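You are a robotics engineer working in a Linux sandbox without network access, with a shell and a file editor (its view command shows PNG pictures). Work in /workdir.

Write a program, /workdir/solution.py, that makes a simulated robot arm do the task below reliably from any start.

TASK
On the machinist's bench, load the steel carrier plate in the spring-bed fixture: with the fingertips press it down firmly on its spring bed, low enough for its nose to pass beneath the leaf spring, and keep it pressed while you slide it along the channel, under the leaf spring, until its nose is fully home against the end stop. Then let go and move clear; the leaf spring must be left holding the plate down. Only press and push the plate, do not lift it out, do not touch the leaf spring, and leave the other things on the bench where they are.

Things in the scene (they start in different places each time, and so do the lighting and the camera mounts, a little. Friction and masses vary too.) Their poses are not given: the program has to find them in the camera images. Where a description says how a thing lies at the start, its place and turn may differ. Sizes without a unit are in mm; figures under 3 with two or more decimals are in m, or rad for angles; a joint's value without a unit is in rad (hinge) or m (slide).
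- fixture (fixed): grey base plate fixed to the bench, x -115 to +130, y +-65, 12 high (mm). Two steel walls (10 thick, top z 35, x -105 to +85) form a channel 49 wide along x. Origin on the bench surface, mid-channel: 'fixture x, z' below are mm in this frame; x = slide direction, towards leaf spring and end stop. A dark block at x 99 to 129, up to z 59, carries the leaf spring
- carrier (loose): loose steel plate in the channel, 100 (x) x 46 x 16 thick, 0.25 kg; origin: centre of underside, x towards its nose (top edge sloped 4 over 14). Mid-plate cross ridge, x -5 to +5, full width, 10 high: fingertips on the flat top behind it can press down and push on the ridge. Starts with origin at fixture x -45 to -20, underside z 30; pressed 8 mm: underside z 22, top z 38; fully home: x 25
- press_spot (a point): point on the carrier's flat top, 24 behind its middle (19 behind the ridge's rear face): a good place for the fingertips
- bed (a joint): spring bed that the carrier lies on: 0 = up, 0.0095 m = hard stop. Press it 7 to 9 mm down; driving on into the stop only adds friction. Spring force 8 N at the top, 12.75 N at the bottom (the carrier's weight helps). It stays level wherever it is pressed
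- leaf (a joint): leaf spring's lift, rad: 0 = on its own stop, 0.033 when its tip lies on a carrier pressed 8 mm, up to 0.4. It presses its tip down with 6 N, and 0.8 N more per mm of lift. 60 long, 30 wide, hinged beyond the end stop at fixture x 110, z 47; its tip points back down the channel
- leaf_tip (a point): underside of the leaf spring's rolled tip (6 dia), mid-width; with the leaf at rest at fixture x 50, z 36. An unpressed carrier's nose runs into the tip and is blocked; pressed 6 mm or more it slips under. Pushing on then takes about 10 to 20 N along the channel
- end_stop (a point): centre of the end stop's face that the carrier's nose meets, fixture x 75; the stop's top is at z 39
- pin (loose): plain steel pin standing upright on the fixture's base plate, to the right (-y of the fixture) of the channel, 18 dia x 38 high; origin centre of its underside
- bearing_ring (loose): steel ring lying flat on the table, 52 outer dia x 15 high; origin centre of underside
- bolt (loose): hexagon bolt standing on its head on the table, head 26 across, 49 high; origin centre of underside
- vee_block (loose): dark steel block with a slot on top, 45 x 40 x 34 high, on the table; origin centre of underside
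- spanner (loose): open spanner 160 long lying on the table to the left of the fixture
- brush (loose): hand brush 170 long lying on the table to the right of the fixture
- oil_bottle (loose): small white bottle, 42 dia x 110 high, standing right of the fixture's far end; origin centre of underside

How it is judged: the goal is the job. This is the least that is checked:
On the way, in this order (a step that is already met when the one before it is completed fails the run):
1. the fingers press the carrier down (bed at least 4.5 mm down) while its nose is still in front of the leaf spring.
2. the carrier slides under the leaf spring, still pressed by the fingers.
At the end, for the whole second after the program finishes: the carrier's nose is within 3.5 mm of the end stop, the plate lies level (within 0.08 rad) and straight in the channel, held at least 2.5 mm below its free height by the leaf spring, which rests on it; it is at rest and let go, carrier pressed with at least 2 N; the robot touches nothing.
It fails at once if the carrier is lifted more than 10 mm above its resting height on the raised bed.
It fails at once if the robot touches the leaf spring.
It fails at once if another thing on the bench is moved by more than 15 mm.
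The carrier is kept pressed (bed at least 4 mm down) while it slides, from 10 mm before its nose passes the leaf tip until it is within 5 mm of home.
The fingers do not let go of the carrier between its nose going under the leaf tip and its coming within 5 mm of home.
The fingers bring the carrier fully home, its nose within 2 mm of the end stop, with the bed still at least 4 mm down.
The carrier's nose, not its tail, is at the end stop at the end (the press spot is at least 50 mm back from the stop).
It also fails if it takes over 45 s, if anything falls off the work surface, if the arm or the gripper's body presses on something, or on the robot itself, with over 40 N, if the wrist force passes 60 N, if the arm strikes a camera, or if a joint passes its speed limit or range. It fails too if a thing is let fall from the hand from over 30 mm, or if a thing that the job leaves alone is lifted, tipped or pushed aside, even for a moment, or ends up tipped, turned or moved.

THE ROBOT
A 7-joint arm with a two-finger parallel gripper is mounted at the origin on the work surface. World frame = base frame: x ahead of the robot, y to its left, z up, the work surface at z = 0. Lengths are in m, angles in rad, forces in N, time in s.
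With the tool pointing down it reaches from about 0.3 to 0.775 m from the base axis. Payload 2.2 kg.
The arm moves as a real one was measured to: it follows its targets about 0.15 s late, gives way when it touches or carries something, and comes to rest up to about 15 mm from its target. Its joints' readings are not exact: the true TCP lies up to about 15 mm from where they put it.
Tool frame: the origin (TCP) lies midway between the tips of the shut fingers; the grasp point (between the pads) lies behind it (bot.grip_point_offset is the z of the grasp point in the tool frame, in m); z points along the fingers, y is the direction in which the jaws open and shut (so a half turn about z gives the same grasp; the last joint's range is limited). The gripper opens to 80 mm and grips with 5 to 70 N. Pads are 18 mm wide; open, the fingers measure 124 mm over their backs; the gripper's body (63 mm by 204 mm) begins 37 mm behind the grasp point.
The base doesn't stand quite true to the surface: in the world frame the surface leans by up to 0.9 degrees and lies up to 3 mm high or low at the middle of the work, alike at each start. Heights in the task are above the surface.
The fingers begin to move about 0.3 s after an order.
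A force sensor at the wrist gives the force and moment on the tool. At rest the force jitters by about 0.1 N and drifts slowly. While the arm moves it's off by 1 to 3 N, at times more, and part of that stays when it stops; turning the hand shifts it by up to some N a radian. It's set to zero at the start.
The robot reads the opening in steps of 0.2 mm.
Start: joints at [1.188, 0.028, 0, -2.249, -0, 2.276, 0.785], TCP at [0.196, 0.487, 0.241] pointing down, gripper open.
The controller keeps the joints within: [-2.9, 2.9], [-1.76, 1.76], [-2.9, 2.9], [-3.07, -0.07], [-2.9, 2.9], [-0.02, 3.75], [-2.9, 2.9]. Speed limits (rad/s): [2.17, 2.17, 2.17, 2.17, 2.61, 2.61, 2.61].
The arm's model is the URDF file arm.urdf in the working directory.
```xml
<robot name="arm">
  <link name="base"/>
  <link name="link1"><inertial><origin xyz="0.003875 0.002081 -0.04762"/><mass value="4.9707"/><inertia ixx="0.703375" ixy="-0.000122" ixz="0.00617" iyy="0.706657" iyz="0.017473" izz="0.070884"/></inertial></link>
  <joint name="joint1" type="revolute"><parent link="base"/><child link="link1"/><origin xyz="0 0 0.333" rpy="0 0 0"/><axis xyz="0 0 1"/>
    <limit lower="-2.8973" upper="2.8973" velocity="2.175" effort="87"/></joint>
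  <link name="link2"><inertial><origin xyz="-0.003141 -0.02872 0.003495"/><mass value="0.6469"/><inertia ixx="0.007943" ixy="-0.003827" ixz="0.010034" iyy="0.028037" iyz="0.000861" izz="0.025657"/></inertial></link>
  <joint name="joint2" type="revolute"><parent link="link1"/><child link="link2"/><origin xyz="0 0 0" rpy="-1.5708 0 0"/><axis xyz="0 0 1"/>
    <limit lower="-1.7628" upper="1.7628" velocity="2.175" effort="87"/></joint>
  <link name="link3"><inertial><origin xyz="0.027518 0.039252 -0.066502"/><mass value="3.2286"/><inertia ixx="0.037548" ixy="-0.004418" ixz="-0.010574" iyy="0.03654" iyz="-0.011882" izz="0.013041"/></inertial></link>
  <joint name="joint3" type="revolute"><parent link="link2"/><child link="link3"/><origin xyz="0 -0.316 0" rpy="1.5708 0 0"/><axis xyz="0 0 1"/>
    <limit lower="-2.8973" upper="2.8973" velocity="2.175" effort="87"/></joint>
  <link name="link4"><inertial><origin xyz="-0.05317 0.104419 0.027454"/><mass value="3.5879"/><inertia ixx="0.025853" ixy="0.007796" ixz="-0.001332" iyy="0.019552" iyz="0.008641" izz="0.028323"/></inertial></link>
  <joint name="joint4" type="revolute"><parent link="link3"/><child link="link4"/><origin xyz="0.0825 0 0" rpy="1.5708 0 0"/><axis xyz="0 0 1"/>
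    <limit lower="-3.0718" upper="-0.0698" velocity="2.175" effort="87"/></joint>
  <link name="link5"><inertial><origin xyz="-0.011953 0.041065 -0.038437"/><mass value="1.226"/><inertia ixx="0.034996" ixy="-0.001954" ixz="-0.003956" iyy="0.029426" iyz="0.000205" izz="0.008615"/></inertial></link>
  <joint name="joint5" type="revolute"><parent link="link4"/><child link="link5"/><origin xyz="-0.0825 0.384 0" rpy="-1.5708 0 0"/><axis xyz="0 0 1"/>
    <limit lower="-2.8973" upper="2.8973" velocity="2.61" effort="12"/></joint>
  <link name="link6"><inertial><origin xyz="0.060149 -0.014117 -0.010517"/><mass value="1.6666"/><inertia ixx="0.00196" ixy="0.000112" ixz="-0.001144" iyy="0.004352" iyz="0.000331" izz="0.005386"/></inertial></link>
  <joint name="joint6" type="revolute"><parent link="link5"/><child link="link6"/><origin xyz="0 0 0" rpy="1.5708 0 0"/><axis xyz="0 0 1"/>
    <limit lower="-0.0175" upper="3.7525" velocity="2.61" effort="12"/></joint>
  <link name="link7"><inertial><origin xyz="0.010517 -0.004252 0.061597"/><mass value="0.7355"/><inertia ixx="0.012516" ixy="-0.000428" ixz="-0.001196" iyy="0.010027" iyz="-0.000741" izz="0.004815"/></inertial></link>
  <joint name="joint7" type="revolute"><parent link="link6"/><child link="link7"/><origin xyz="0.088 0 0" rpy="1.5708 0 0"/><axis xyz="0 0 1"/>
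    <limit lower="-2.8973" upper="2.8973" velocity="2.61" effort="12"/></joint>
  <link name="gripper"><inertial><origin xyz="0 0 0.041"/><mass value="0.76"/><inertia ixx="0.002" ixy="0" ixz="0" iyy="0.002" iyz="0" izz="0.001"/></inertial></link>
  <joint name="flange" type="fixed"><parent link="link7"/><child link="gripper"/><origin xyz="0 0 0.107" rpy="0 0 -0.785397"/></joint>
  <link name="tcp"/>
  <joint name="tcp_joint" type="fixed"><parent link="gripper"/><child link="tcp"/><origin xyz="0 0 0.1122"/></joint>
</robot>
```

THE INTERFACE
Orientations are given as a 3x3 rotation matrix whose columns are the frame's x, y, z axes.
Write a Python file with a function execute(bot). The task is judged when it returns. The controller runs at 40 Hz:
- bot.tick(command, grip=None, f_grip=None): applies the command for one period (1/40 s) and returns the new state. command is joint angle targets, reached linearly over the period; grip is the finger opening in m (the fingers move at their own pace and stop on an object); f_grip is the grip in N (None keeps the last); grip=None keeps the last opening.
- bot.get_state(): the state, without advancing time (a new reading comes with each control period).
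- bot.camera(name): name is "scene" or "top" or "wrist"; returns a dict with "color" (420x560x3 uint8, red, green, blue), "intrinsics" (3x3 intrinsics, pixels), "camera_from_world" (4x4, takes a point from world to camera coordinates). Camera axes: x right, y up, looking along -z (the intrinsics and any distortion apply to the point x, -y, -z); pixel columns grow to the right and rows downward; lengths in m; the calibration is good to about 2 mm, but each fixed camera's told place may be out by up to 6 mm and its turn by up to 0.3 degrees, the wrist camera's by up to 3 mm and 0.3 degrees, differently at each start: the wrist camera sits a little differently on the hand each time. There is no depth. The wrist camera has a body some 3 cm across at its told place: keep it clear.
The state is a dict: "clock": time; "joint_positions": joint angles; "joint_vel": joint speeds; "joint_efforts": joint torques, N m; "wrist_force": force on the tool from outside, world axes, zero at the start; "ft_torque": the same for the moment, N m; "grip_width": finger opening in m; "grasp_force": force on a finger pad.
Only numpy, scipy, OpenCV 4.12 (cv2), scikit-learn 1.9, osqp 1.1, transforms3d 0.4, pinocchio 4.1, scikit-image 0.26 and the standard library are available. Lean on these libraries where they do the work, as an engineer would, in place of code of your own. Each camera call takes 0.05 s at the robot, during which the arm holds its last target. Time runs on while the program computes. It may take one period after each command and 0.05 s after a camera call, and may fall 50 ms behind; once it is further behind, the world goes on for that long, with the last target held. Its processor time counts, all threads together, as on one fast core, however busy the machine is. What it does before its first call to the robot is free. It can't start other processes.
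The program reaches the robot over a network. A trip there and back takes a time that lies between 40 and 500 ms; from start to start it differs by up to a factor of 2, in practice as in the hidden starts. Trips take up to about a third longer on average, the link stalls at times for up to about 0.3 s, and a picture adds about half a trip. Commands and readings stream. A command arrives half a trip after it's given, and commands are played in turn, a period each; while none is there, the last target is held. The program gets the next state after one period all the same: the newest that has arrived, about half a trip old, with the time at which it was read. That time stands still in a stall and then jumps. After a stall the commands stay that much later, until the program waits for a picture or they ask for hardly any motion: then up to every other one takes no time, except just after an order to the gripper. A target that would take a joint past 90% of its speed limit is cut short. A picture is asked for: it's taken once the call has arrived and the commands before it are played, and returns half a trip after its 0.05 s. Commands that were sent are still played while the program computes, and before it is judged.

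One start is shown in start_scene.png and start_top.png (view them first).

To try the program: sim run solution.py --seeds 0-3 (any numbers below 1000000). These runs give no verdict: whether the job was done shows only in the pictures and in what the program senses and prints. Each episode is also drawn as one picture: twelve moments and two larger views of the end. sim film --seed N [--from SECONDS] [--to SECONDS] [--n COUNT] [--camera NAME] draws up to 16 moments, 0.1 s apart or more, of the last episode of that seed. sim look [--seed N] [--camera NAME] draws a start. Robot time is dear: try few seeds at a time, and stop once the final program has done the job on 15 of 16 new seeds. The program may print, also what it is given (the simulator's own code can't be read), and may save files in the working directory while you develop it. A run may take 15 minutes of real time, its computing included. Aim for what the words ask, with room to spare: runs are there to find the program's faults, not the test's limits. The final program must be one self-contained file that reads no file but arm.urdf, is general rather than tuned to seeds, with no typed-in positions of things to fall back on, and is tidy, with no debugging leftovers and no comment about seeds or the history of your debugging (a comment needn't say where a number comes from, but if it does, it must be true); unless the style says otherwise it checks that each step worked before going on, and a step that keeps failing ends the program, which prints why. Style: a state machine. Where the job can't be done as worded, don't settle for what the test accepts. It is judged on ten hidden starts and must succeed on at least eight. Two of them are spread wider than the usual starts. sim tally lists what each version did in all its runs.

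View /workdir/start_scene.png

View /workdir/start_top.png

```bash
cd /workdir; ls -la; sim --help; sim run --help; sim look --help; sim film --help; nproc; python -V
```

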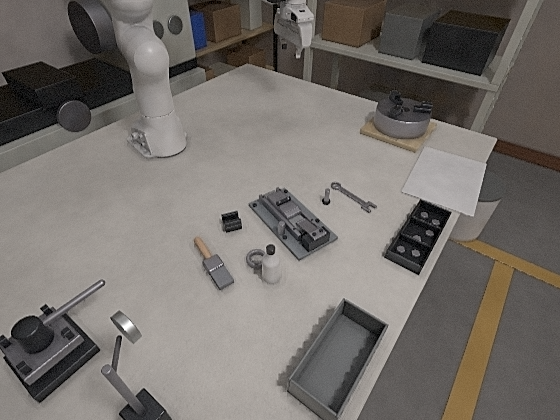

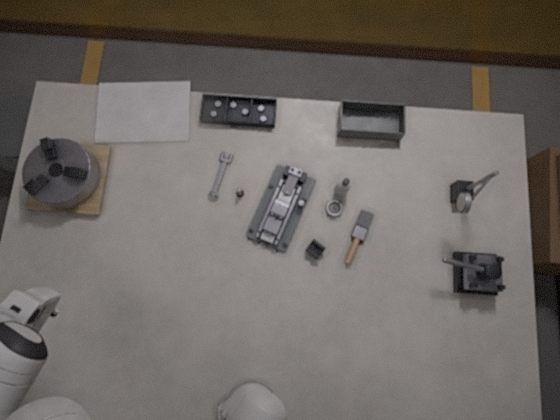

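```text
total 676
drwxr-xr-x  3 agent agent   4096 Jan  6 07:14 .
drwxr-xr-x 23 root  root    4096 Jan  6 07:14 ..
-rw-r--r--  1 agent agent   3571 Jan  1  1970 arm.urdf
drwxr-xr-x  2 agent agent   4096 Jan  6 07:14 pics
-rw-r--r--  1 agent agent 368411 Jan  1  1970 start_scene.png
-rw-r--r--  1 agent agent 303870 Jan  1  1970 start_top.png
usage: sim [-h] {run,look,film,tally} ...

positional arguments:
  {run,look,film,tally}

options:
  -h, --help            show this help message and exit
usage: sim run [-h] [--seeds SEEDS] [--film] program

positional arguments:
  program

options:
  -h, --help     show this help message and exit
  --seeds SEEDS
  --film
usage: sim look [-h] [--seed SEED] [--camera CAMERA]

options:
  -h, --help       show this help message and exit
  --seed SEED
  --camera CAMERA
usage: sim film [-h] [--seed SEED] [--from START] [--to STOP] [--n N]
                [--camera CAMERA]

options:
  -h, --help       show this help message and exit
  --seed SEED
  --from START
  --to STOP
  --n N
  --camera CAMERA
4
Python 3.13.15
```

```bash
cd /workdir; cat arm.urdf | head -5; for s in 0 1 2 3 4 5; do sim look --seed $s --camera top; done; sim look --seed 0 --camera wrist; sim look --seed 0; ls pics; sim tally
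```

```text
<robot name="arm">
  <link name="base"/>
  <link name="link1"><inertial><origin xyz="0.003875 0.002081 -0.04762"/><mass value="4.9707"/><inertia ixx="0.703375" ixy="-0.000122" ixz="0.00617" iyy="0.706657" iyz="0.017473" izz="0.070884"/></inertial></link>
  <joint name="joint1" type="revolute"><parent link="base"/><child link="link1"/><origin xyz="0 0 0.333" rpy="0 0 0"/><axis xyz="0 0 1"/>
    <limit lower="-2.8973" upper="2.8973" velocity="2.175" effort="87"/></joint>
picture: /workdir/pics/look_1.png
picture: /workdir/pics/look_2.png
picture: /workdir/pics/look_3.png
picture: /workdir/pics/look_4.png
picture: /workdir/pics/look_5.png
picture: /workdir/pics/look_6.png
picture: /workdir/pics/look_7.png
picture: /workdir/pics/look_8.png
look_1.png
look_2.png
look_3.png
look_4.png
look_5.png
look_6.png
look_7.png
look_8.png
no runs yet
```

```bash
cd /workdir; python -c "
import cv2,numpy as np
ims=[cv2.imread(f'pics/look_{i}.png') for i in range(1,9)]
print([i.shape for i in ims])
cv2.imwrite('m.png',np.vstack([np.hstack(ims[0:3]),np.hstack(ims[3:6])]))
"
```

View /workdir/m.png

View /workdir/pics/look_7.png

```text
[(420, 560, 3), (420, 560, 3), (420, 560, 3), (420, 560, 3), (420, 560, 3), (420, 560, 3), (420, 560, 3), (420, 560, 3)]
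```

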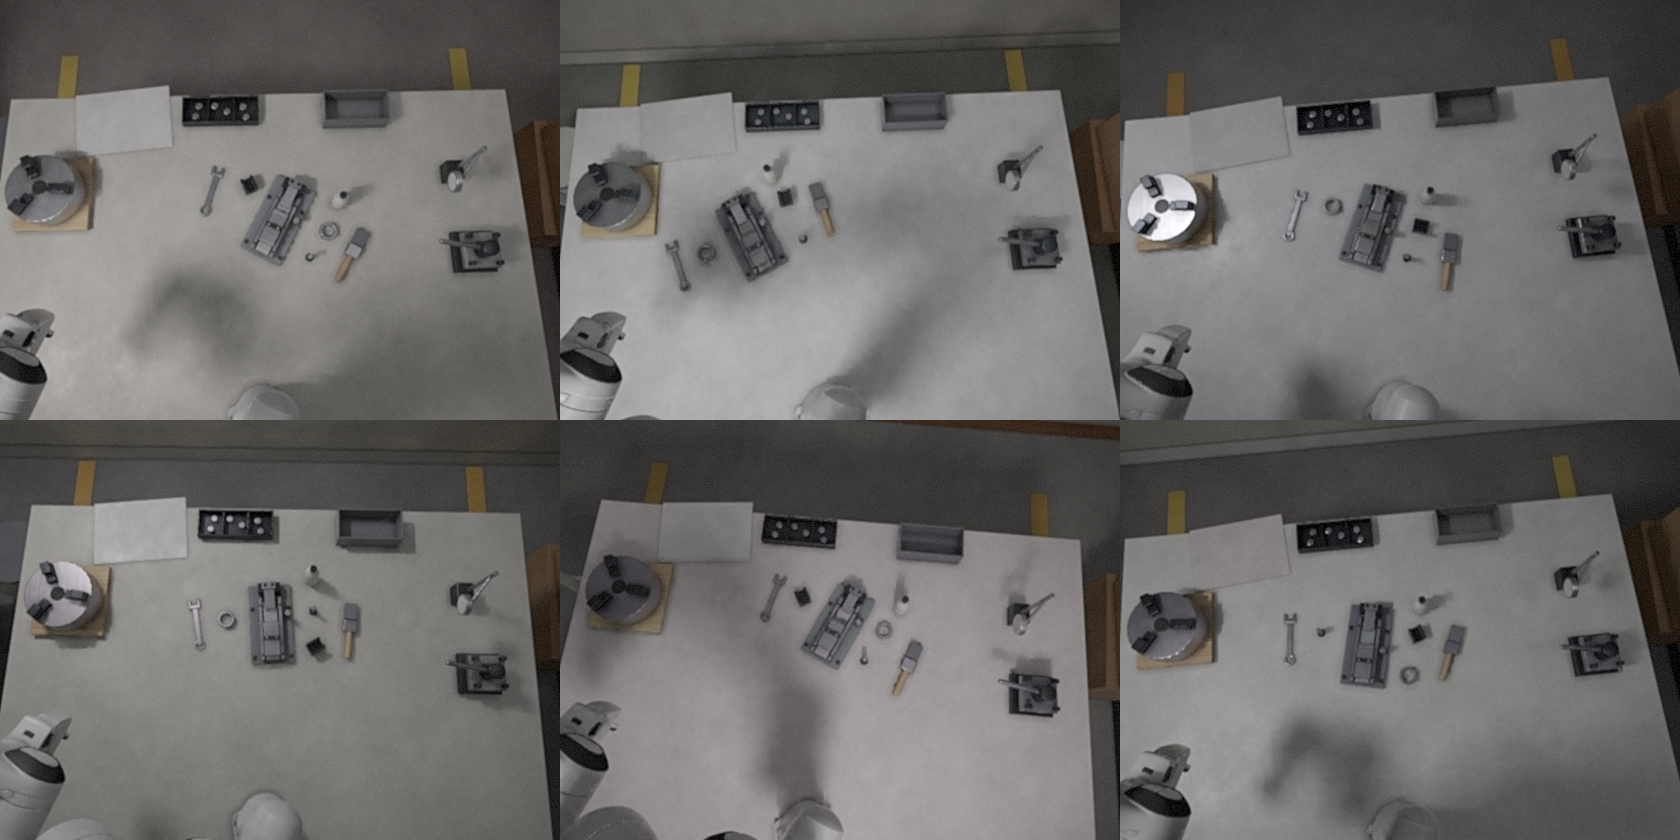

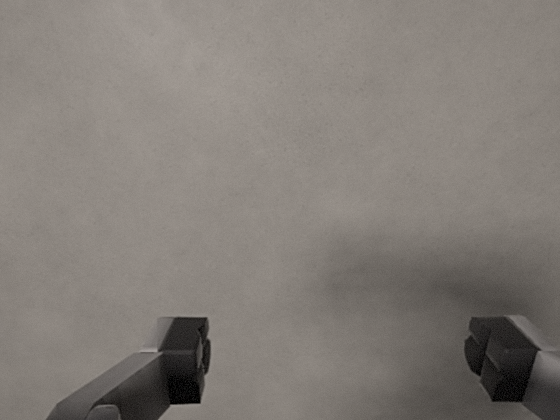

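```bash
mkdir -p /workdir/dev /workdir/data; cd /workdir; cat > dev/probe.py <<'E'
import numpy as np, pinocchio as pin, pickle, time, cv2
m=pin.buildModelFromUrdf('arm.urdf'); d=m.createData(); F=m.getFrameId('tcp')
def fk(q):
    pin.framesForwardKinematics(m,d,np.asarray(q)); return d.oMf[F].homogeneous.copy()
def ik(p,R,q):
    q=q.copy()
    for i in range(50):
        T=fk(q); e=np.r_[p-T[:3,3],pin.log3(R@T[:3,:3].T)]
        J=pin.computeFrameJacobian(m,d,q,F,pin.LOCAL_WORLD_ALIGNED)
        P=np.linalg.pinv(J); n=np.zeros(7); n[2]=-q[2]
        q+=0.5*P@e+0.3*(np.eye(7)-P@J)@n
    return q
def execute(bot):
    s=bot.get_state(); print(s, bot.grip_point_offset); print([a for a in dir(bot) if a[0]!='_'])
    out={'pics':[], 'log':[]}
    def snap(n):
        c=bot.camera(n); s=bot.get_state(); out['pics'].append((n,c,s)); return c
    for n in ('top','scene','wrist'):
        c=snap(n); print(n,{k:v for k,v in c.items() if k!='color'})
    q=np.array(s['joint_positions']); T=fk(q); print(T); print(np.linalg.inv(c['camera_from_world']@T))
    R=np.diag([1.,-1,-1])
    for p,D in (([.45,0,.25],2.5),([.45,0,.15],1.2),([.48,0,.13],1.0)):
        q1=ik(np.array(p),R,q); N=int(D*40)
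        for i in range(N+30):
            u=min(1,(i+1)/N); u=u**3*(10-15*u+6*u*u)
            c=q+(q1-q)*u; s=bot.tick(c,grip=0.0,f_grip=40); out['log'].append((c,s))
        q=q1; c=snap('wrist'); snap('top'); snap('scene')
        T=fk(s['joint_positions']); print(s['clock'],T[:3,3],s['wrist_force'],q-s['joint_positions']); print(np.linalg.inv(c['camera_from_world']@T))
    pickle.dump(out,open('data/probe.pkl','wb'))
E
time sim run dev/probe.py --seeds 0
```

```text
seed 0: ran (9.61 s)
  peaks (forces smoothed over 0.04 s; joint_speed as a share of its limit): {'wrist_N': 1.08, 'joint_speed': 0.41}
  printed:
    {'clock': 0.0, 'joint_positions': array([ 1.18789838e+00,  3.19555681e-02,  1.03356260e-04, -2.24840127e+00,
           -3.95796830e-08,  2.27644406e+00,  7.85403199e-01]), 'joint_vel': array([-1.60722075e-03, -1.07631173e-03, -1.36899825e-03, -9.93778312e-06,
            7.86490309e-04,  2.86196860e-03,  3.33294961e-04]), 'joint_efforts': array([  0.18510986, -30.16191185,   0.23072845,  21.52940646,
             0.47253532,   2.45725022,  -0.08929074]), 'wrist_force': array([0., 0., 0.]), 'ft_torque': array([-0.00189632, -0.00122661, -0.00285237]), 'grasp_force': 0.0, 'grip_width': 0.080605} -0.0088
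    ['IKError', 'camera', 'get_state', 'grip_point_offset', 'tick']
    top {'intrinsics': array([[396.85254461,   0.        , 277.48220585],
           [  0.        , 396.85254461, 207.30387481],
           [  0.        ,   0.        ,   1.        ]]), 'camera_from_world': array([[-0.02487417, -0.99965743,  0.00814261, -0.03862021],
           [ 0.97539753, -0.0224842 ,  0.21930371, -0.55834343],
           [-0.2190455 ,  0.01339728,  0.97562266, -1.07465382],
           [ 0.        ,  0.        ,  0.        ,  1.        ]])}
    scene {'intrinsics': array([[336.29058336,   0.        , 279.52837296],
           [  0.        , 336.29058336, 205.79329631],
           [  0.        ,   0.        ,   1.        ]]), 'camera_from_world': array([[ 0.84167892,  0.53997391, -0.00218684, -0.43941232],
           [-0.37518482,  0.58771861,  0.71681461,  0.19101704],
           [ 0.38834643, -0.60250727,  0.69726038, -1.19089253],
           [ 0.        ,  0.        ,  0.        ,  1.        ]])}
    wrist {'intrinsics': array([[353.01186758,   0.        , 278.73140354],
           [  0.        , 353.01186758, 209.50118767],
           [  0.        ,   0.        ,   1.        ]]), 'camera_from_world': array([[ 0.92759962, -0.37357404,  0.00117493,  0.01631468],
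           [ 0.35202276,  0.87302542, -0.33750051, -0.44975836],
           [ 0.12505569,  0.31347895,  0.94132461, -0.51379302],
           [ 0.        ,  0.        ,  0.        ,  1.        ]])}
    [[ 3.73517362e-01  9.27622022e-01 -1.47131989e-03  1.96004028e-01]
     [ 9.27614936e-01 -3.73520260e-01 -3.62560846e-03  4.86786652e-01]
     [-3.91276204e-03 -1.05905932e-05 -9.99992345e-01  2.39072463e-01]
     [ 0.00000000e+00  0.00000000e+00  0.00000000e+00  1.00000000e+00]]
    [[-6.28965518e-05  9.42638589e-01  3.33815049e-01  7.16464114e-02]
     [ 9.99999296e-01  4.54953418e-04 -1.09629611e-03 -1.66637606e-02]
     [-1.18528132e-03  3.33814745e-01 -9.42637953e-01 -9.30415732e-02]
     [ 0.00000000e+00  0.00000000e+00  0.00000000e+00  1.00000000e+00]]
    3.5667 [ 4.52820710e-01 -1.57366892e-04  2.46017547e-01] [ 0.88509719 -0.6177947  -0.22232412] [-0.01633289 -0.02328135  0.01756935 -0.01735117 -0.00011445  0.01058016
      0.02185594]
    [[-6.15059043e-05  9.42638442e-01  3.33815463e-01  7.16468310e-02]
     [ 9.99999296e-01  4.53599587e-04 -1.09663748e-03 -1.66637320e-02]
     [-1.18515120e-03  3.33815161e-01 -9.42637806e-01 -9.30421933e-02]
     [ 0.00000000e+00  0.00000000e+00  0.00000000e+00  1.00000000e+00]]
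    5.8583 [ 0.44898298 -0.00068511  0.14763225] [ 0.57886032 -0.62673116  0.03140883] [-1.65786241e-02 -9.78113112e-03  1.79651902e-02 -1.02665440e-02
     -1.41296782e-05  1.97153673e-02  2.17875220e-02]
    [[-6.80040200e-05  9.42637978e-01  3.33816774e-01  7.16467947e-02]
     [ 9.99999295e-01  4.59758241e-04 -1.09455736e-03 -1.66631558e-02]
     [-1.18524635e-03  3.33816464e-01 -9.42637345e-01 -9.30427645e-02]
     [ 0.00000000e+00  0.00000000e+00  0.00000000e+00  1.00000000e+00]]
    7.95 [ 0.47566767 -0.00095293  0.12823188] [ 0.94080306 -0.68523155 -0.22283828] [-1.65792562e-02  1.91063901e-03  1.77473399e-02  5.33415583e-03
     -1.64280419e-05  9.20812548e-03  2.17861932e-02]
    [[-6.27455505e-05  9.42637297e-01  3.33818697e-01  7.16460557e-02]
     [ 9.99999295e-01  4.55048714e-04 -1.09700381e-03 -1.66642955e-02]
     [-1.18598048e-03  3.33818393e-01 -9.42636661e-01 -9.30415931e-02]
     [ 0.00000000e+00  0.00000000e+00  0.00000000e+00  1.00000000e+00]]
seed 0 drawn, picture: /workdir/pics/film_1_0.png
1 run

real	0m9.240s
user	0m0.019s
sys	0m0.012s
```

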